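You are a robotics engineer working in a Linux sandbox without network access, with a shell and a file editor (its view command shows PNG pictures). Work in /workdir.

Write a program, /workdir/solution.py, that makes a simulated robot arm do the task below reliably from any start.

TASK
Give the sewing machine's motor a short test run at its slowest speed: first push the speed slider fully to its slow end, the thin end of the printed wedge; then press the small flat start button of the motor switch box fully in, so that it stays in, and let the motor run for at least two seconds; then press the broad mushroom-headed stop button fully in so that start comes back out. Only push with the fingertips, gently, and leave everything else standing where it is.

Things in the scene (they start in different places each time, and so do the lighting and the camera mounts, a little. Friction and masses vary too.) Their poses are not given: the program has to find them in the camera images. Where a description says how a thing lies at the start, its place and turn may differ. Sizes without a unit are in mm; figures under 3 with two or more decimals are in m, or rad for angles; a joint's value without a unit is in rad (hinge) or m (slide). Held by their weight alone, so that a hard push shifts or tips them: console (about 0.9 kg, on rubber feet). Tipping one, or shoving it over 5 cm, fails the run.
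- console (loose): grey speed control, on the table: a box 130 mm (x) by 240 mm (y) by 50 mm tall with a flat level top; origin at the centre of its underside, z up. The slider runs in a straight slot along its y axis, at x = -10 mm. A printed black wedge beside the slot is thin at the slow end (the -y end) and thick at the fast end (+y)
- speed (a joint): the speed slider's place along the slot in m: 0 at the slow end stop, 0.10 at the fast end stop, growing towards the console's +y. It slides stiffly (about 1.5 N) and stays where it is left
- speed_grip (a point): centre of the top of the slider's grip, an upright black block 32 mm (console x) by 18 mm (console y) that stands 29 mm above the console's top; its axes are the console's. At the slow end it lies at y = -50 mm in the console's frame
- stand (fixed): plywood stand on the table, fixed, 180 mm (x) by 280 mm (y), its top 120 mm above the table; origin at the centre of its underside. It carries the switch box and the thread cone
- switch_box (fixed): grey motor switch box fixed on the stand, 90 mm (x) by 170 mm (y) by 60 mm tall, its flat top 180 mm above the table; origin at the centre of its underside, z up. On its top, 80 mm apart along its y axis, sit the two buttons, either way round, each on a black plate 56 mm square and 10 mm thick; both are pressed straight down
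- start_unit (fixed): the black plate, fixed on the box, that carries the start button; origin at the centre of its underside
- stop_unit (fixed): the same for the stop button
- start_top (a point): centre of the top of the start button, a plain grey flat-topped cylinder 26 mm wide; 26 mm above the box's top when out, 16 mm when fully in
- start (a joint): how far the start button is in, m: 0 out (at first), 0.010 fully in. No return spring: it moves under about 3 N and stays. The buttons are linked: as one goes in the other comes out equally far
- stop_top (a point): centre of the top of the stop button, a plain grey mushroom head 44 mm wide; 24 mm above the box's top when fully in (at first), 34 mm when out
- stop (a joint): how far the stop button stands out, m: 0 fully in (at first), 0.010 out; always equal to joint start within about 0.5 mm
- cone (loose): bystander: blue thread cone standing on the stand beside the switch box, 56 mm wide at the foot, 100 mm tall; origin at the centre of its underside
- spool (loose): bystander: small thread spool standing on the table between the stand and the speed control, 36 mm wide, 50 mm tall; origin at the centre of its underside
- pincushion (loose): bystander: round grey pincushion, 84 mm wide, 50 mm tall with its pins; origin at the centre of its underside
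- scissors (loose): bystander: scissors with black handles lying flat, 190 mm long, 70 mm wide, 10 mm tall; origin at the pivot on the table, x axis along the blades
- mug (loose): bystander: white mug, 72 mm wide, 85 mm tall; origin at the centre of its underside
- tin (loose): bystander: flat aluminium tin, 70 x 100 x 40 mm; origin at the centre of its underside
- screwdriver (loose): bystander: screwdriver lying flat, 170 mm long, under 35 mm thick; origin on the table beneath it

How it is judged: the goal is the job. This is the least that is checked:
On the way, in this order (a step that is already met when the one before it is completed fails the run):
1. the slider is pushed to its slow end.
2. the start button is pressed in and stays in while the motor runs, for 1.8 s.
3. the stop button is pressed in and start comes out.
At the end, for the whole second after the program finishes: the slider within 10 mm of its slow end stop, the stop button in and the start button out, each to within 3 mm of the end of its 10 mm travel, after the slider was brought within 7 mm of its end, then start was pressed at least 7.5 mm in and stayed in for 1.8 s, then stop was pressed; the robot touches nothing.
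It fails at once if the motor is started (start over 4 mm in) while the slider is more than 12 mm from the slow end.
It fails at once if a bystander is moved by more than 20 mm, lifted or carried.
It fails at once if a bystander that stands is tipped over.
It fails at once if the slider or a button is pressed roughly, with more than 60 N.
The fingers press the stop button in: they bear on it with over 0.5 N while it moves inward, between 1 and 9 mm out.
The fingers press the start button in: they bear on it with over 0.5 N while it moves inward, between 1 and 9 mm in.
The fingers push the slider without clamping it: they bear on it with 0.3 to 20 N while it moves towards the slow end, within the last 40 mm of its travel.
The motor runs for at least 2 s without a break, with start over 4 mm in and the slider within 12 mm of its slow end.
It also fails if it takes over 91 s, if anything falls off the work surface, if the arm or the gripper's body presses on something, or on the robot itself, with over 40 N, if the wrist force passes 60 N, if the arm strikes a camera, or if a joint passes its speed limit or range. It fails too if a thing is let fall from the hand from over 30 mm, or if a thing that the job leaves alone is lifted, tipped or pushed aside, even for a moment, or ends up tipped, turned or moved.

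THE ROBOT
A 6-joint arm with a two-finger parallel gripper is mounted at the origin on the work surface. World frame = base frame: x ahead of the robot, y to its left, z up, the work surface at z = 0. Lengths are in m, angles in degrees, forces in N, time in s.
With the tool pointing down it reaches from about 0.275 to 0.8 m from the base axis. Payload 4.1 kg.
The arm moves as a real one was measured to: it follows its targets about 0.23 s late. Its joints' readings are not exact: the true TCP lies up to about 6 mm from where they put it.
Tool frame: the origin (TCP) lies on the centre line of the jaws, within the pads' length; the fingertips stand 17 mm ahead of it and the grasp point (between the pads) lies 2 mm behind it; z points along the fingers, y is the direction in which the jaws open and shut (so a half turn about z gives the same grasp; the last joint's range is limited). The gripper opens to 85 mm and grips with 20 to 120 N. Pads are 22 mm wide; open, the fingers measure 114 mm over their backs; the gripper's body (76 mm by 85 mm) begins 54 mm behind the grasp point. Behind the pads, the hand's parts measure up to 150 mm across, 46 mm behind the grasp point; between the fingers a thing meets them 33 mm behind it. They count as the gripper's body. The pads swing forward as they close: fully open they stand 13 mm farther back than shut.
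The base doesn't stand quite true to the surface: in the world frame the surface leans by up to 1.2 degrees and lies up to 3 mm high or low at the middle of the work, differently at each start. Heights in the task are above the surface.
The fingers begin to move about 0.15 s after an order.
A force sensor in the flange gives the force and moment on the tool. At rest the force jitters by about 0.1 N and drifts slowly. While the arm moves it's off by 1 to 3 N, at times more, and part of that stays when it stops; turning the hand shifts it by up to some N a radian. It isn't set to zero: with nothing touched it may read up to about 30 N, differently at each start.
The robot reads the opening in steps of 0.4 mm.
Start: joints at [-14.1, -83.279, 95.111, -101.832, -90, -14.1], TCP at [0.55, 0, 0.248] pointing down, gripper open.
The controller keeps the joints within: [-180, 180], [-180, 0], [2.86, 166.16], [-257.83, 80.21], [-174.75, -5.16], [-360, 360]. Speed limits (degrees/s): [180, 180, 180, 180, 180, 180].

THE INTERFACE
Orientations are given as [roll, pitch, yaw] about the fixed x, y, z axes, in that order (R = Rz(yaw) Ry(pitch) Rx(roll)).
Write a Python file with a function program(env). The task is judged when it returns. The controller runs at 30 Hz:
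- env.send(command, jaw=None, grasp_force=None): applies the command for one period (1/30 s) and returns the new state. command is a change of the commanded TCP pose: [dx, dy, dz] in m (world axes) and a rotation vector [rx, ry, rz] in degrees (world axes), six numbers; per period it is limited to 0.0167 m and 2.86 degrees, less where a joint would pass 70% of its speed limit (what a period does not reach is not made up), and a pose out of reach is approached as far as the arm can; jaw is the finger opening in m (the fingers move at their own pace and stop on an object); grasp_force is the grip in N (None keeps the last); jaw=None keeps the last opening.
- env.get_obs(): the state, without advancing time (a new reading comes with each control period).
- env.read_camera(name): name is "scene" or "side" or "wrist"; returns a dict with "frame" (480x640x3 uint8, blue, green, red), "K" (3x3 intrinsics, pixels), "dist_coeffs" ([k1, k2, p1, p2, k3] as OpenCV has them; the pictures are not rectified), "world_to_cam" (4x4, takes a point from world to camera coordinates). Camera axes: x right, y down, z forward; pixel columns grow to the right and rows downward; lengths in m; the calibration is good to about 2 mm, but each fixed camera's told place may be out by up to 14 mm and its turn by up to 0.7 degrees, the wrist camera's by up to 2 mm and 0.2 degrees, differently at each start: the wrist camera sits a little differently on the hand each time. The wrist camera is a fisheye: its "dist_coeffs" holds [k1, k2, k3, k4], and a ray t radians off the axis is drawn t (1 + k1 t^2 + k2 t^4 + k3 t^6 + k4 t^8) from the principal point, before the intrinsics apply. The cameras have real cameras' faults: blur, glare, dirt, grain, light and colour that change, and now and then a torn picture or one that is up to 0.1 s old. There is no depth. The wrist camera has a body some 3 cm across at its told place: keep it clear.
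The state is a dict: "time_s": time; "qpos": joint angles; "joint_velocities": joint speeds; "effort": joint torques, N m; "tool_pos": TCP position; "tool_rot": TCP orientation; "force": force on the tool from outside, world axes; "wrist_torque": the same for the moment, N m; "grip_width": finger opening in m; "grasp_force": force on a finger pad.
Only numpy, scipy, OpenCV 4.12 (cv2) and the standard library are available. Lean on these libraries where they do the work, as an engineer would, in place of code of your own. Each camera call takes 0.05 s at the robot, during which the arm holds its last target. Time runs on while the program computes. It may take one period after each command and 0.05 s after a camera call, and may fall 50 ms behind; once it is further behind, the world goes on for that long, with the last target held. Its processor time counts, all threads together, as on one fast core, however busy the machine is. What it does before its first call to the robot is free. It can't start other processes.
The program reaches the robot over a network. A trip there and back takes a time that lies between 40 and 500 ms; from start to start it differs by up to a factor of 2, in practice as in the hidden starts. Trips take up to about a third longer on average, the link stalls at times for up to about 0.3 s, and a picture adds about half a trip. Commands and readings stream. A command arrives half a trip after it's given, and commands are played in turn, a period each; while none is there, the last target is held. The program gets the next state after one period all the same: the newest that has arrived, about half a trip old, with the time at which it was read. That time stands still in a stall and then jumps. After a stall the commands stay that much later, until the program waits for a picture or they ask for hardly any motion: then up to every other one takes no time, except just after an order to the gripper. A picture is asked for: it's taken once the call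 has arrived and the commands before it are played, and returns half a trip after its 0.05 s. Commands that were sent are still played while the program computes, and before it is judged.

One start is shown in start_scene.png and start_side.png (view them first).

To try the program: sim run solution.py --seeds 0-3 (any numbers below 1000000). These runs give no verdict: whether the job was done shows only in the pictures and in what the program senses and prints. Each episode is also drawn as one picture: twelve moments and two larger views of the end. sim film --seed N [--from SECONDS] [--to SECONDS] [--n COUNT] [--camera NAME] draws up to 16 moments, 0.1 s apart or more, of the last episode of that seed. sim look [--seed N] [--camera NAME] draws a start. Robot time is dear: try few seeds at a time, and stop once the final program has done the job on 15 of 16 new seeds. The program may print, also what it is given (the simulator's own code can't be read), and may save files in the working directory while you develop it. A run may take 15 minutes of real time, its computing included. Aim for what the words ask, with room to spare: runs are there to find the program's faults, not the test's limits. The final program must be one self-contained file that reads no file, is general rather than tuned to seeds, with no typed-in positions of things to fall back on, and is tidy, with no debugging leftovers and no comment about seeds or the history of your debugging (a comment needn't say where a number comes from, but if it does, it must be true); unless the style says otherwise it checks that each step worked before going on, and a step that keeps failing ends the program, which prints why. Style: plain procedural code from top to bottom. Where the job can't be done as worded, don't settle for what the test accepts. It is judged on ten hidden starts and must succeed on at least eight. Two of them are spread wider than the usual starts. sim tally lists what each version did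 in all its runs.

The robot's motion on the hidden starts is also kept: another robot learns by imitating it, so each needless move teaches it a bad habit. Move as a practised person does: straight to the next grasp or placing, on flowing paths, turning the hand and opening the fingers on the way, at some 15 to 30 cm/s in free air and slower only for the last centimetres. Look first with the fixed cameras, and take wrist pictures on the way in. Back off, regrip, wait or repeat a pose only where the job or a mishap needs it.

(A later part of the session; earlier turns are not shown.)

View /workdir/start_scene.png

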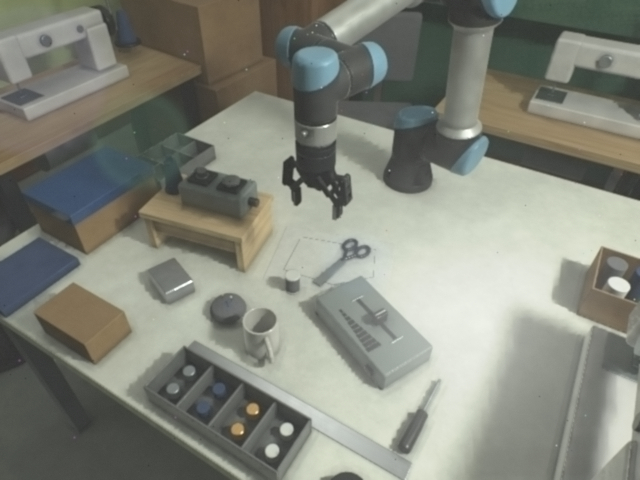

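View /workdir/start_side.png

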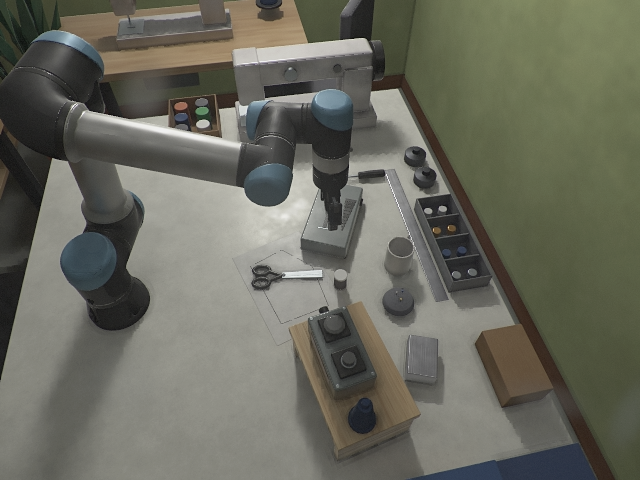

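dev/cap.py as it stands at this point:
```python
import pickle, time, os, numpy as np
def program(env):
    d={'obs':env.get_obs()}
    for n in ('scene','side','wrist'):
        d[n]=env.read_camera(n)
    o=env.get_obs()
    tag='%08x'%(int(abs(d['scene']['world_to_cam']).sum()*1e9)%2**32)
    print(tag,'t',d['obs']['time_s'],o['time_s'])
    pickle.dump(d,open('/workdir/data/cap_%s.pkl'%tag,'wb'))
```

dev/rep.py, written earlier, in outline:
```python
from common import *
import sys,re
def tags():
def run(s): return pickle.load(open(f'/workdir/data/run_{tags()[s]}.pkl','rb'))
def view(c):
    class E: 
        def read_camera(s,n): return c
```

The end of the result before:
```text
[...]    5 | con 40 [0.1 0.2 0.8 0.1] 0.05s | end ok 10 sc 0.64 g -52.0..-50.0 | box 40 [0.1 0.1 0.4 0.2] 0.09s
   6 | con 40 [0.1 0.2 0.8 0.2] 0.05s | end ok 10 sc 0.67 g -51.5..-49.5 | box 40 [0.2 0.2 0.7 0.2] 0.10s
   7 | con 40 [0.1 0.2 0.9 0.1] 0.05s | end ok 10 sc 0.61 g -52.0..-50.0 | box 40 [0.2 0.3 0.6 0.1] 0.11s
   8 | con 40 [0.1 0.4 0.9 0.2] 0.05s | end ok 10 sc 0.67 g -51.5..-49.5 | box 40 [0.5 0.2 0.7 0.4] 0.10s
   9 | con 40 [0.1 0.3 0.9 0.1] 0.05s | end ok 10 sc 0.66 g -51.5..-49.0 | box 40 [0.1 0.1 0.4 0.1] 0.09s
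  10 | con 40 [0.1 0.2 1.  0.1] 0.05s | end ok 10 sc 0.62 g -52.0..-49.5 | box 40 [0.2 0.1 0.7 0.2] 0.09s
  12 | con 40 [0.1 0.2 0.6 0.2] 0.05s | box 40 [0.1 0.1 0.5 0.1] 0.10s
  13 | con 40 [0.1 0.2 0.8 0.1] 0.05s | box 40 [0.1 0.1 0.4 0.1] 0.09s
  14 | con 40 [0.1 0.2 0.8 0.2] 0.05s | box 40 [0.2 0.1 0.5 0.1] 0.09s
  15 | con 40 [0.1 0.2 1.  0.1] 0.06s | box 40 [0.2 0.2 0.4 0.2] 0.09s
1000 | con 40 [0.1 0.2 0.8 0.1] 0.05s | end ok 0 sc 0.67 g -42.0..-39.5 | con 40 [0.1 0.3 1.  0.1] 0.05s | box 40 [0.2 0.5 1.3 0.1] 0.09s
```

```bash
cd /workdir; sim run solution.py --seeds 2000-2007 | tee data/final1.txt
```

```text
seed 2000: ran (20.08 s, 0.45 s of it while the program computed)
  peaks (forces smoothed over 0.04 s; joint_speed as a share of its limit): {'wrist_N': 15.16, 'joint_speed': 0.5}
  printed:
    The slider is at its slow end: the stop was felt.
    The start button is fully in at 13.2 s.
    The stop button is fully in at 17.8 s.
    Test run done.
seed 2001: ran (22.17 s, 0.76 s of it while the program computed)
  peaks (forces smoothed over 0.04 s; joint_speed as a share of its limit): {'wrist_N': 14.66, 'joint_speed': 0.36}
  printed:
    The slider is at its slow end: the stop was felt.
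    The start button is fully in at 15.0 s.
    The stop button is fully in at 19.8 s.
    Test run done.
seed 2002: ran (18.97 s, 0.44 s of it while the program computed)
  peaks (forces smoothed over 0.04 s; joint_speed as a share of its limit): {'wrist_N': 10.88, 'joint_speed': 0.49}
  printed:
    The slider is at its slow end: the stop was felt.
    The start button is fully in at 12.8 s.
    The stop button is fully in at 16.7 s.
    Test run done.
seed 2003: ran (20.22 s, 0.78 s of it while the program computed)
  peaks (forces smoothed over 0.04 s; joint_speed as a share of its limit): {'wrist_N': 11.74, 'joint_speed': 0.51}
  printed:
    The slider is at its slow end: the stop was felt.
    The start button is fully in at 13.9 s.
    The stop button is fully in at 17.9 s.
    Test run done.
seed 2004: ran (18.35 s, 0.48 s of it while the program computed)
  peaks (forces smoothed over 0.04 s; joint_speed as a share of its limit): {'wrist_N': 15.76, 'joint_speed': 0.51}
  printed:
    The slider is at its slow end: the stop was felt.
    The start button is fully in at 12.2 s.
    The stop button is fully in at 16.1 s.
    Test run done.
seed 2005: ran (19.63 s, 0.61 s of it while the program computed)
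  peaks (forces smoothed over 0.04 s; joint_speed as a share of its limit): {'wrist_N': 12.95, 'joint_speed': 0.28}
  printed:
    The slider is at its slow end: the stop was felt.
    The start button is fully in at 13.1 s.
    The stop button is fully in at 17.3 s.
    Test run done.
seed 2006: ran (20.23 s, 0.49 s of it while the program computed)
  peaks (forces smoothed over 0.04 s; joint_speed as a share of its limit): {'wrist_N': 10.89, 'joint_speed': 0.36}
  printed:
    The slider is at its slow end: the stop was felt.
    The start button is fully in at 13.5 s.
    The stop button is fully in at 17.9 s.
    Test run done.
seed 2007: ran (20.74 s, 0.66 s of it while the program computed)
  peaks (forces smoothed over 0.04 s; joint_speed as a share of its limit): {'wrist_N': 15.5, 'joint_speed': 0.51}
  printed:
    The slider is at its slow end: it is seen there.
    The start button is fully in at 14.2 s.
    The stop button is fully in at 18.4 s.
    Test run done.
seed 2000 drawn, picture: /workdir/pics/film_63_2000.png
seed 2001 drawn, picture: /workdir/pics/film_63_2001.png
seed 2002 drawn, picture: /workdir/pics/film_63_2002.png
seed 2003 drawn, picture: /workdir/pics/film_63_2003.png
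seed 2004 drawn, picture: /workdir/pics/film_63_2004.png
seed 2005 drawn, picture: /workdir/pics/film_63_2005.png
seed 2006 drawn, picture: /workdir/pics/film_63_2006.png
seed 2007 drawn, picture: /workdir/pics/film_63_2007.png
8 run
```

```bash
cd /workdir; sim run solution.py --seeds 2008-2015 | tee data/final2.txt | grep -v drawn; python3 - <<'E'
import cv2,glob,numpy as np
for k,ss in enumerate((range(2000,2008),range(2008,2016))):
    rows=[]
    for s in ss:
        im=cv2.imread(glob.glob(f'pics/film_*_{s}.png')[0])
        z=lambda a:cv2.resize(a[50:190,50:270],(440,280),interpolation=cv2.INTER_CUBIC)
        a,b=z(im[0:225,0:300]),z(im[450:675,900:1200])
        w=cv2.resize(im[820:980,170:480],(440,227)); w=np.pad(w,((0,53),(0,0),(0,0)))
        d=cv2.convertScaleAbs(cv2.absdiff(a,b),alpha=3)
        cv2.putText(a,str(s),(5,25),0,.8,(0,0,255),2); rows.append(np.hstack([a,b,d,w]))
    cv2.imwrite(f'pics/fin{k}.png',np.vstack(rows))
E
```

View /workdir/pics/fin0.png

View /workdir/pics/fin1.png

```text
seed 2008: ran (21.07 s, 0.61 s of it while the program computed)
  peaks (forces smoothed over 0.04 s; joint_speed as a share of its limit): {'wrist_N': 13.57, 'joint_speed': 0.5}
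  printed:
    The slider is at its slow end: the stop was felt.
    The start button is fully in at 14.4 s.
    The stop button is fully in at 18.6 s.
    Test run done.
seed 2009: ran (20.78 s, 1.01 s of it while the program computed)
  peaks (forces smoothed over 0.04 s; joint_speed as a share of its limit): {'wrist_N': 13.34, 'joint_speed': 0.29}
  printed:
    The slider is at its slow end: the stop was felt.
    The start button is fully in at 14.6 s.
    The stop button is fully in at 18.5 s.
    Test run done.
seed 2010: ran (19.65 s, 0.56 s of it while the program computed)
  peaks (forces smoothed over 0.04 s; joint_speed as a share of its limit): {'wrist_N': 16.31, 'joint_speed': 0.26}
  printed:
    The slider is at its slow end: the stop was felt.
    The start button is fully in at 13.3 s.
    The stop button is fully in at 17.3 s.
    Test run done.
seed 2011: ran (20.2 s, 0.65 s of it while the program computed)
  peaks (forces smoothed over 0.04 s; joint_speed as a share of its limit): {'wrist_N': 14.56, 'joint_speed': 0.41}
  printed:
    The slider is at its slow end: the stop was felt.
    The start button is fully in at 13.5 s.
    The stop button is fully in at 17.8 s.
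    Test run done.
seed 2012: ran (19.16 s, 0.34 s of it while the program computed)
  peaks (forces smoothed over 0.04 s; joint_speed as a share of its limit): {'wrist_N': 13.33, 'joint_speed': 0.39}
  printed:
    The slider is at its slow end: the stop was felt.
    The start button is fully in at 13.0 s.
    The stop button is fully in at 16.9 s.
    Test run done.
seed 2013: ran (20.17 s, 0.67 s of it while the program computed)
  peaks (forces smoothed over 0.04 s; joint_speed as a share of its limit): {'wrist_N': 17.72, 'joint_speed': 0.51}
  printed:
    The slider is at its slow end: the stop was felt.
    The start button is fully in at 13.4 s.
    The stop button is fully in at 17.8 s.
    Test run done.
seed 2014: ran (19.37 s, 0.71 s of it while the program computed)
  peaks (forces smoothed over 0.04 s; joint_speed as a share of its limit): {'wrist_N': 13.11, 'joint_speed': 0.3}
  printed:
    The slider is at its slow end: the stop was felt.
    The start button is fully in at 13.1 s.
    The stop button is fully in at 17.0 s.
    Test run done.
seed 2015: ran (20.79 s, 0.56 s of it while the program computed)
  peaks (forces smoothed over 0.04 s; joint_speed as a share of its limit): {'wrist_N': 16.32, 'joint_speed': 0.54}
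  printed:
    The slider is at its slow end: the stop was felt.
    The start button is fully in at 13.6 s.
    The stop button is fully in at 18.4 s.
    Test run done.
8 run
```

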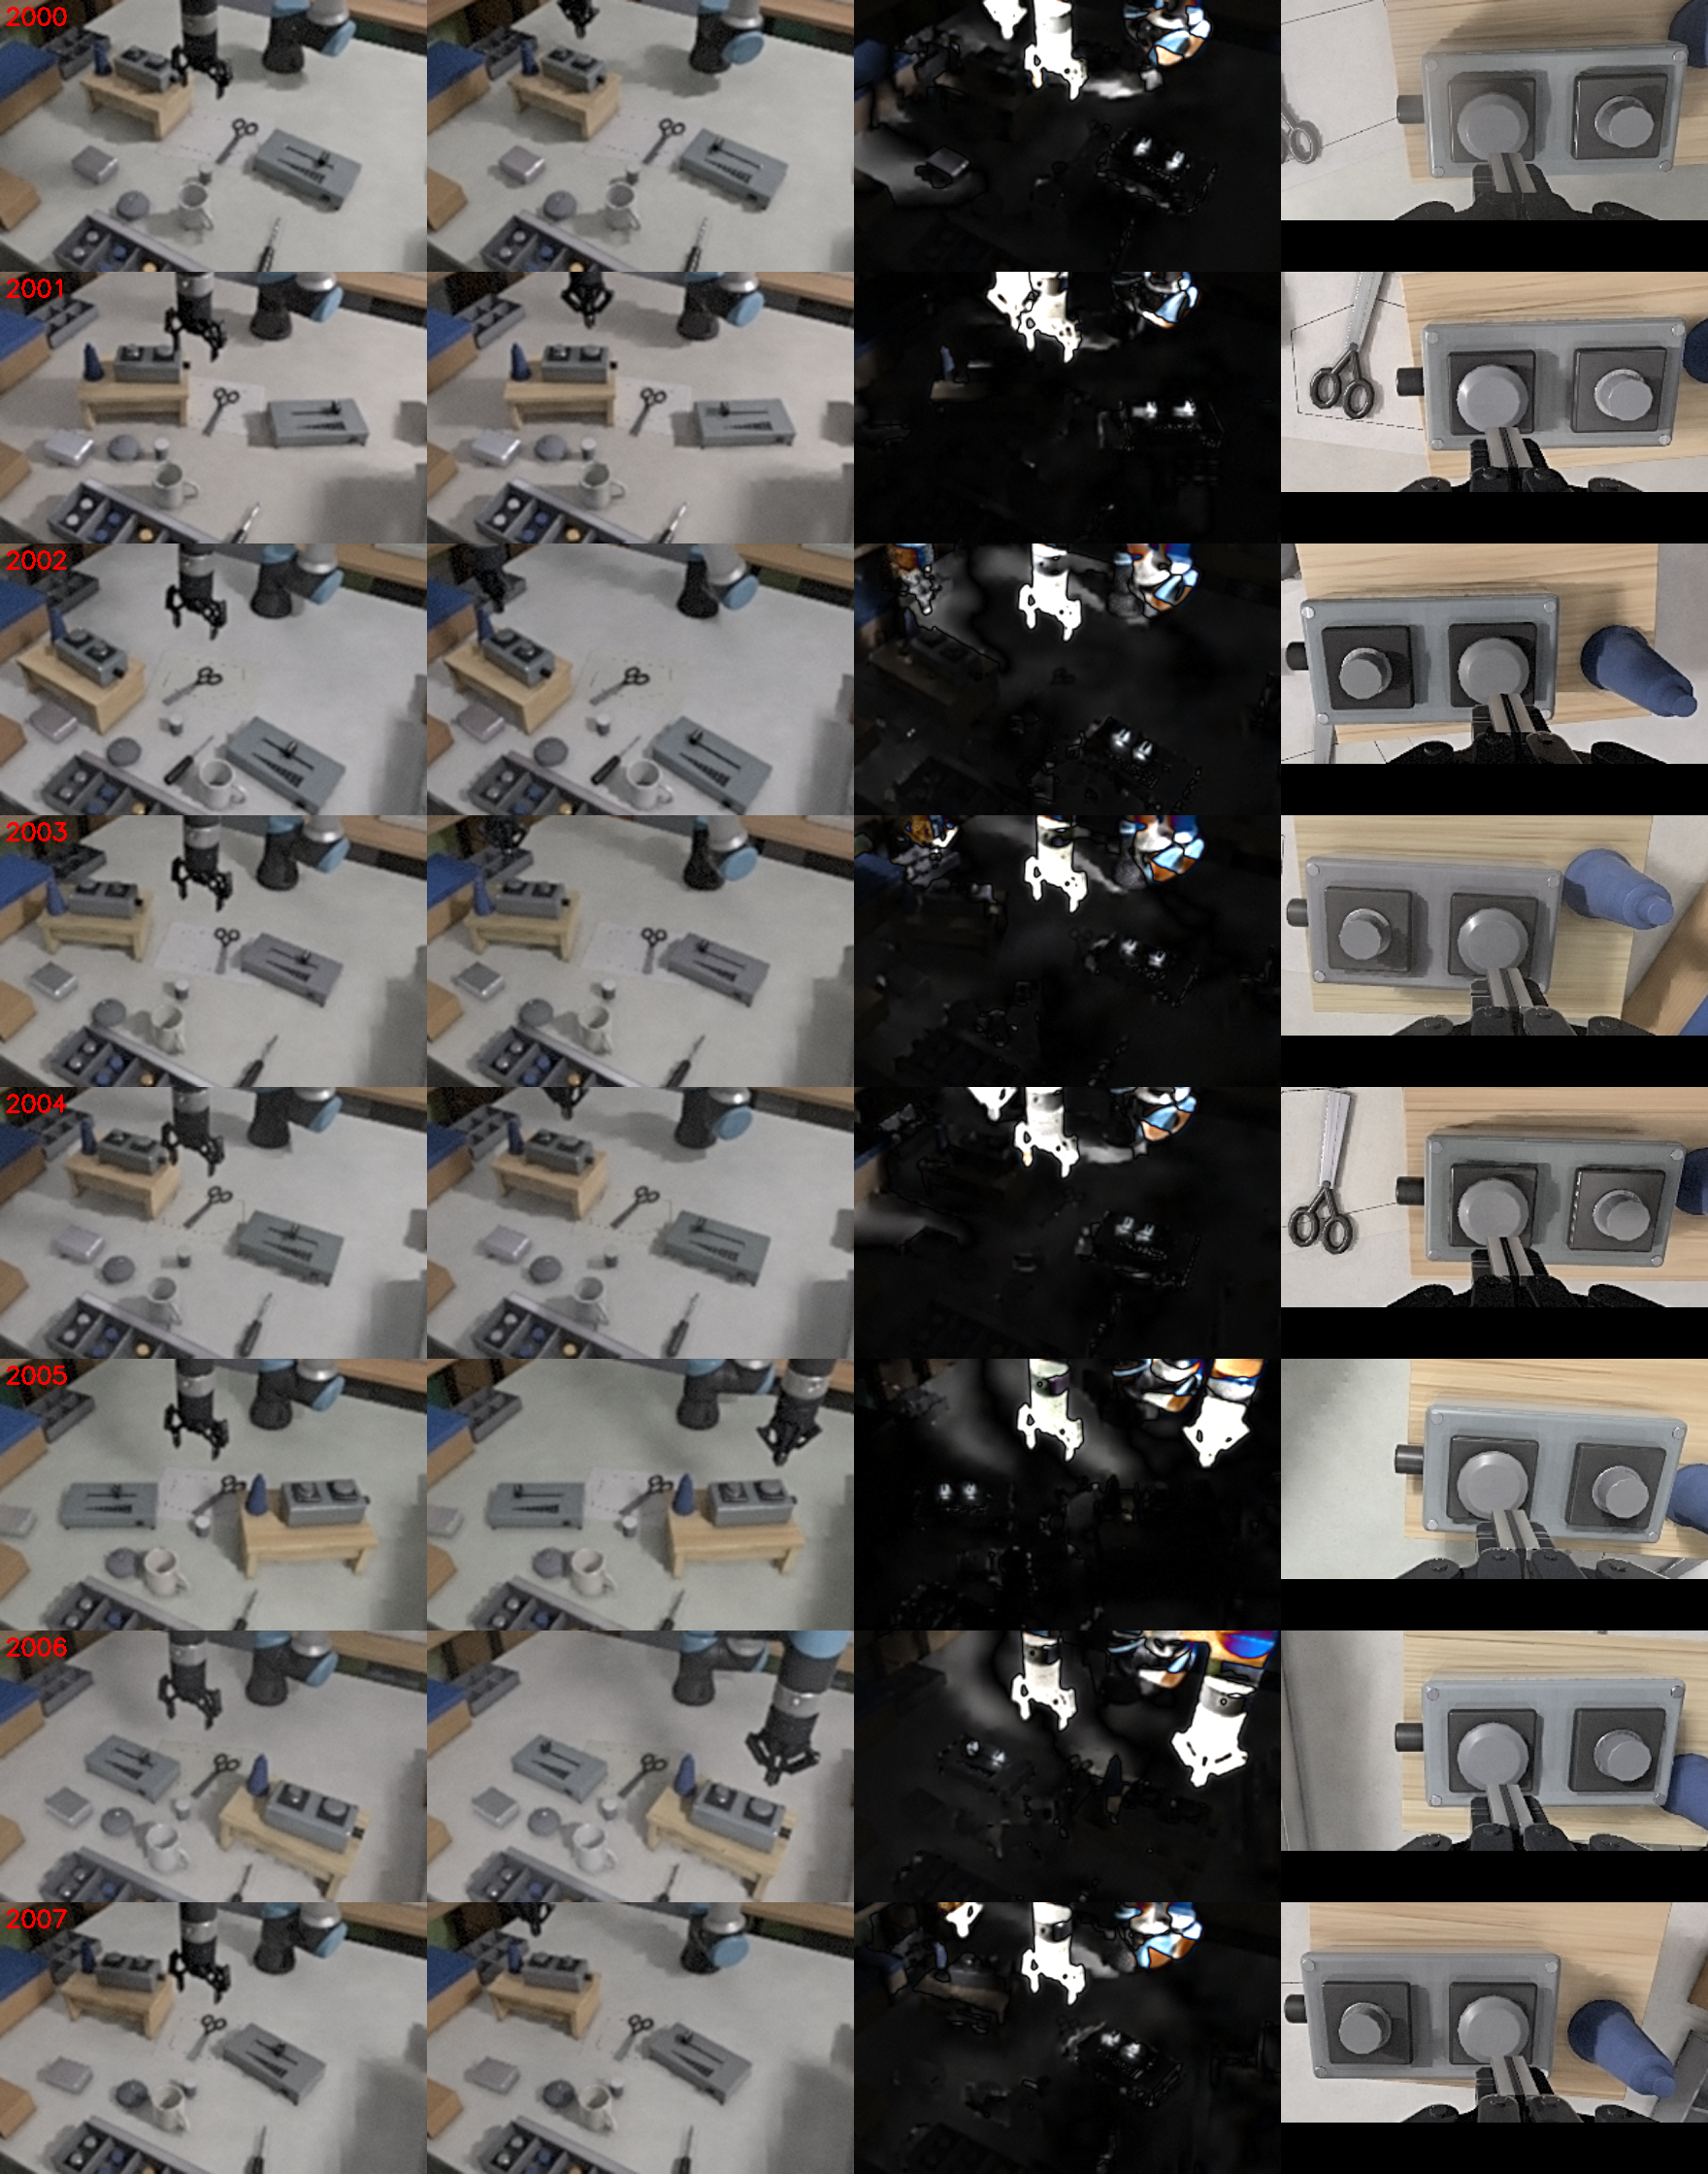

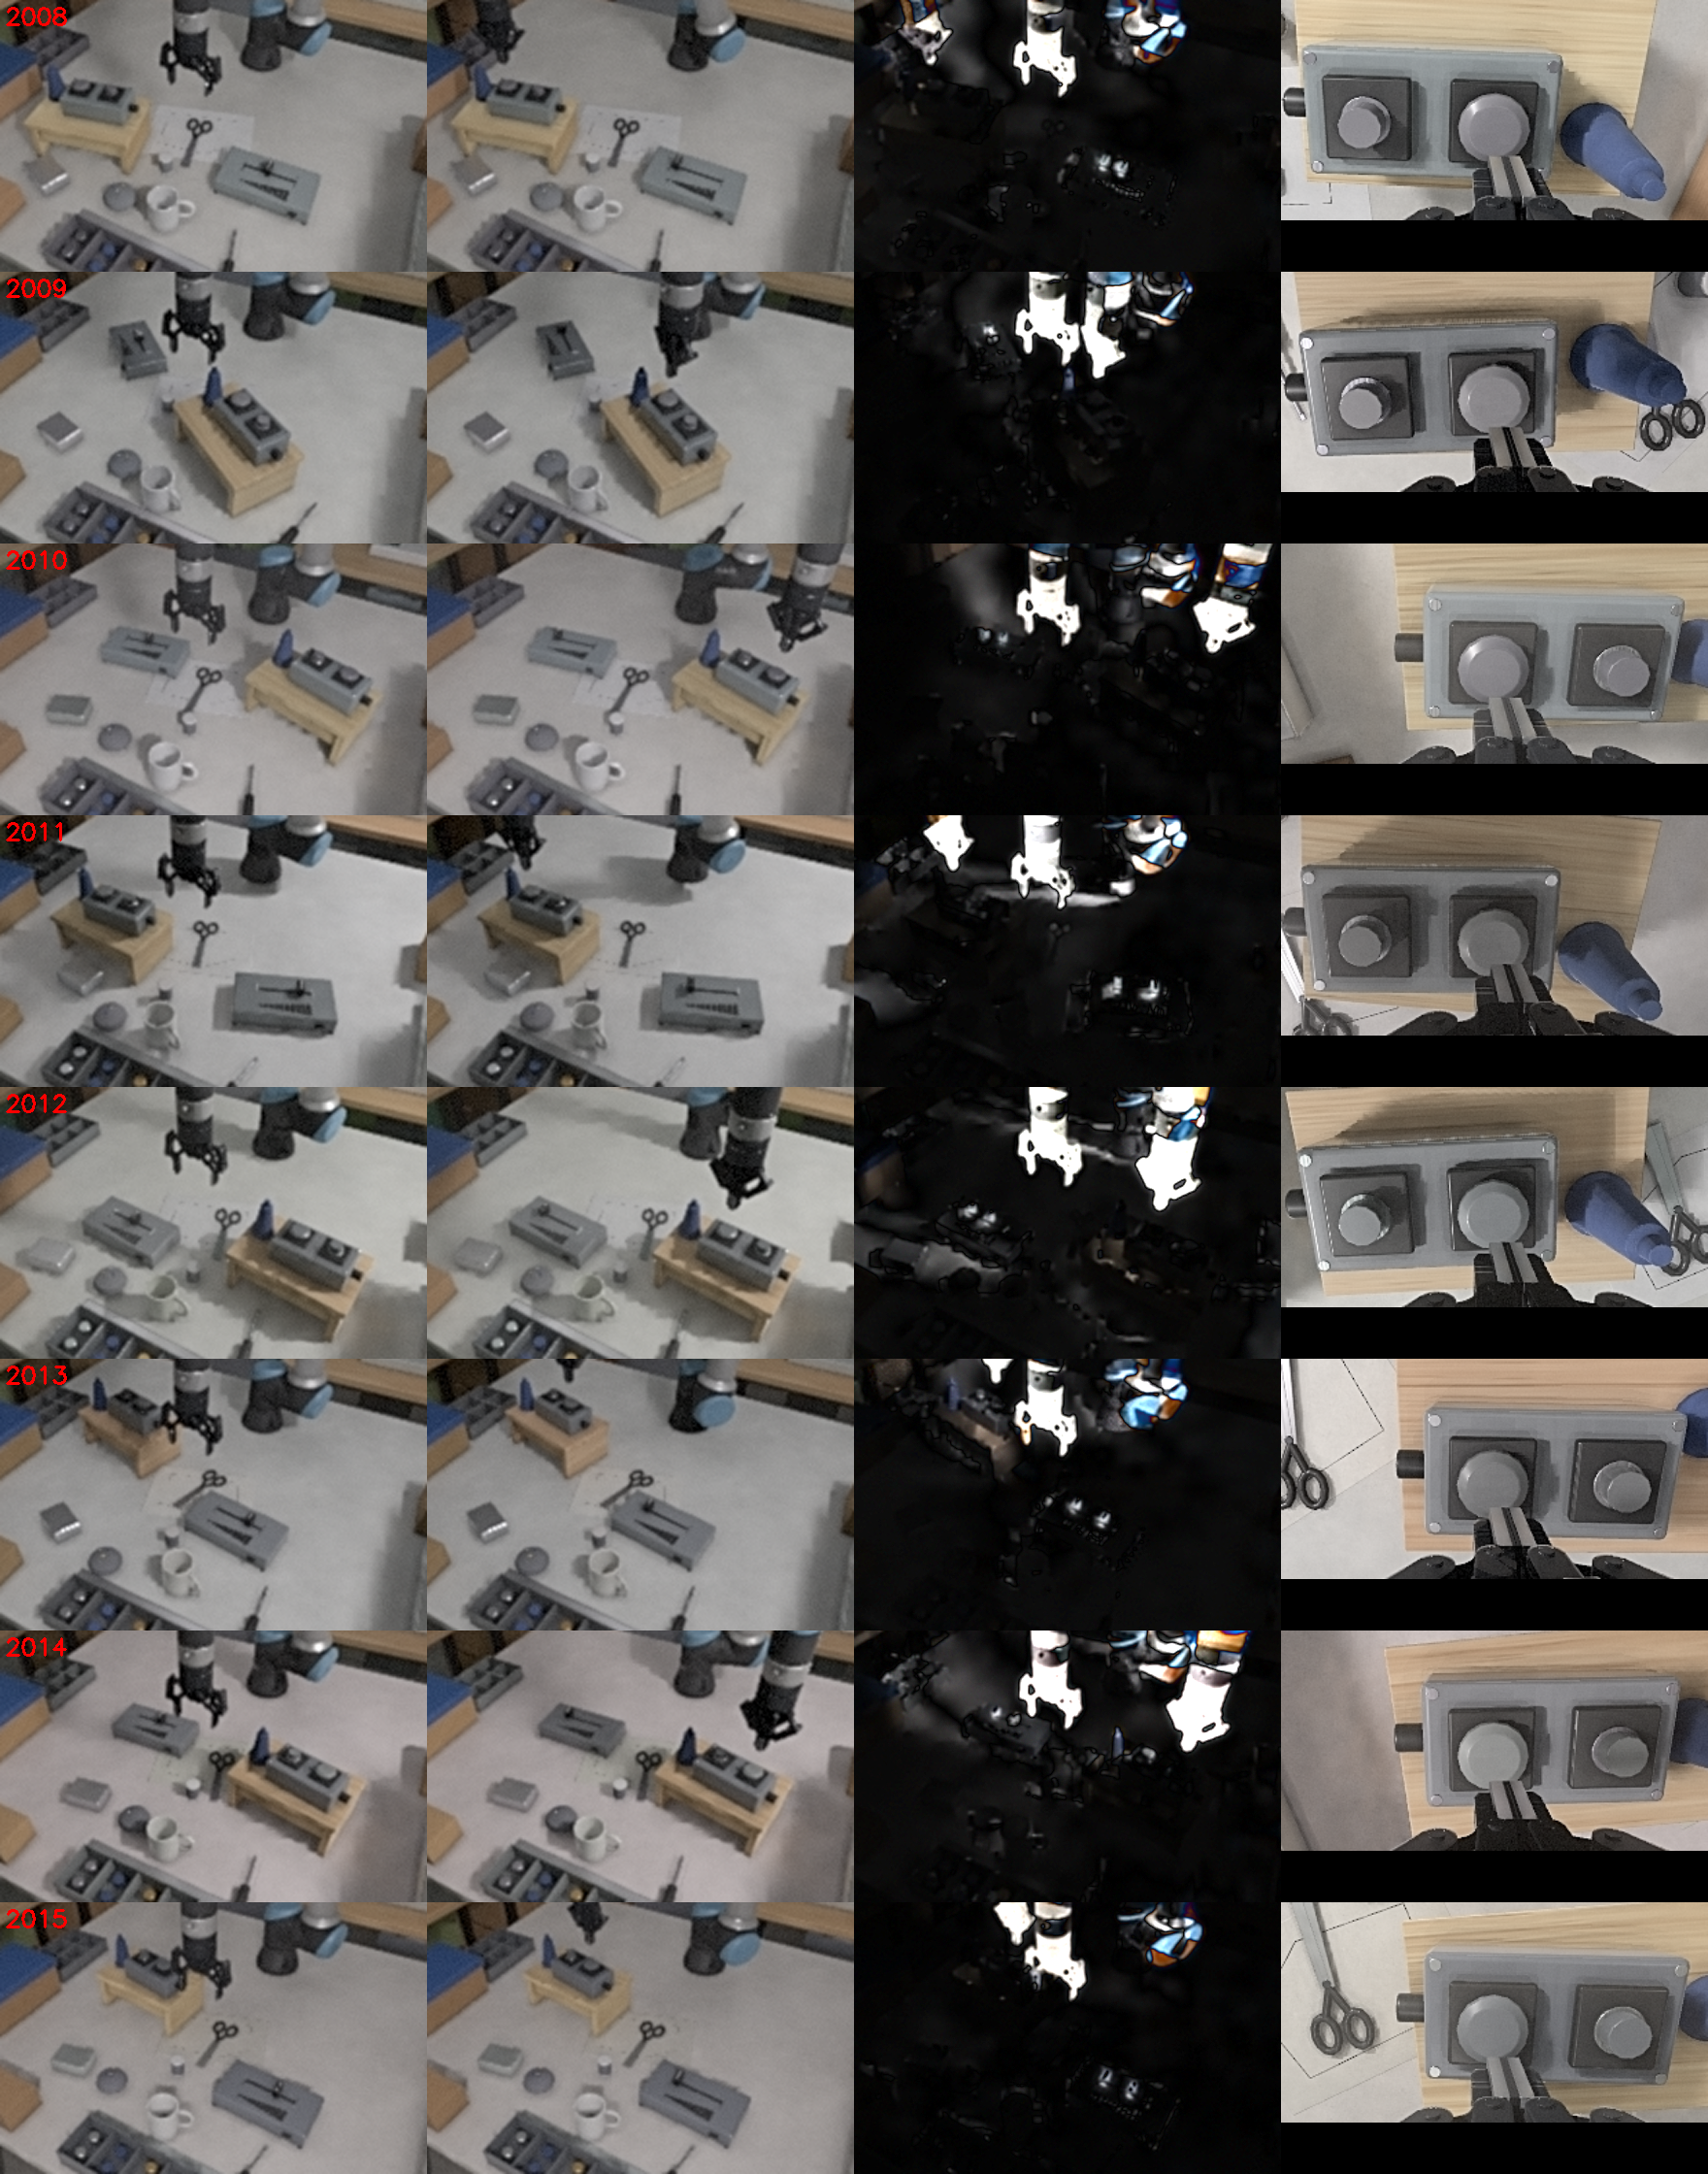

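```bash
cd /workdir; sim film --seed 2009 --from 13.2 --to 19.8 --n 12 --camera wrist; t=$(sim run dev/cap.py --seeds 2009 | grep ' t ' | awk '{print $1}'); cd dev; python3 - <<E
from rep import *
d=pickle.load(open('../data/cap_$t.pkl','rb'))
class C:
    def read_camera(_,n): return d[n]
Y=np.radians(np.arange(-180,180,5))
for m,z in ((S.console_models()[0],.05),(S.box_models(0)[0],.18)):
    print([S.search(S.take_picture(C(),n),m,(.53,0,z),S.WORK_HALF,Y,.003) for n in ('scene','side')])
E
cd ..; sim tally | tail -15; ls -t pics | head -3
```

```text
picture: /workdir/pics/part_1_2009.png
[(0.6474213836477988, array([ 0.305 , -0.321 ,  0.05  , -0.6981])), (0.6467295597484276, array([ 0.338 , -0.312 ,  0.05  , -0.6981]))]
[(0.6084, array([ 0.587 ,  0.165 ,  0.18  , -0.6109])), (0.34506666666666663, array([ 0.284 ,  0.528 ,  0.18  , -2.9671]))]
version 1, dev/cap.py: 29 runs, on seeds 0-27,2009; peak wrist force 0 N, highest fall 0 mm, largest shift of a thing to be left alone 0 mm
version 2, dev/exp1.py: 2 runs, on seeds 0-1; peak wrist force 30 N, highest fall 0 mm, largest shift of a thing to be left alone 0 mm
version 3, dev/traced.py: 3 runs, on seeds 0-2; peak wrist force 13 N, highest fall 0 mm, largest shift of a thing to be left alone 0 mm
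version 4, dev/traced.py: 8 runs, on seeds 3-10; peak wrist force 16 N, highest fall 0 mm, largest shift of a thing to be left alone 0 mm
version 5, dev/faults.py: 1 runs, on seeds 11; peak wrist force 17 N, highest fall 0 mm, largest shift of a thing to be left alone 0 mm
version 6, dev/traced.py: 4 runs, on seeds 12-15; peak wrist force 17 N, highest fall 0 mm, largest shift of a thing to be left alone 0 mm
version 7, solution.py: 8 runs, on seeds 1000-1007; peak wrist force 18 N, highest fall 0 mm, largest shift of a thing to be left alone 0 mm
version 8, dev/traced.py: 1 runs, on seeds 1000; peak wrist force 15 N, highest fall 0 mm, largest shift of a thing to be left alone 0 mm
version 9, solution.py as it stands: 16 runs, on seeds 2000-2015; peak wrist force 18 N, highest fall 0 mm, largest shift of a thing to be left alone 0 mm
part_1_2009.png
fin1.png
fin0.png
```

View /workdir/pics/part_1_2009.png

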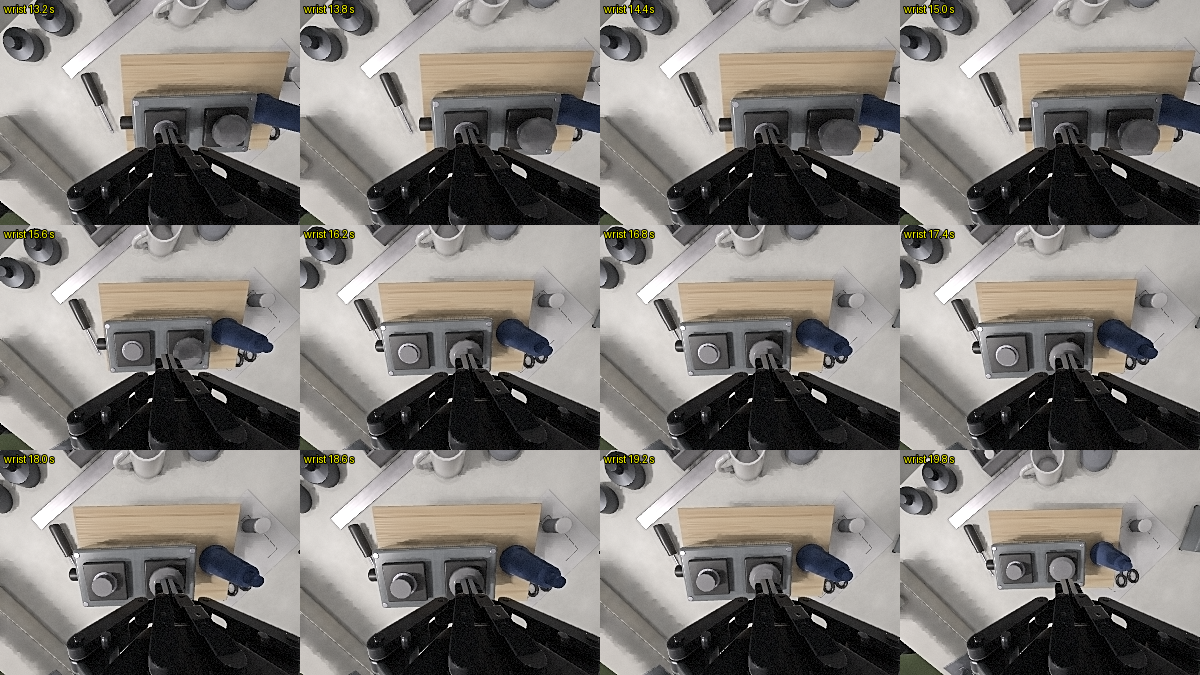

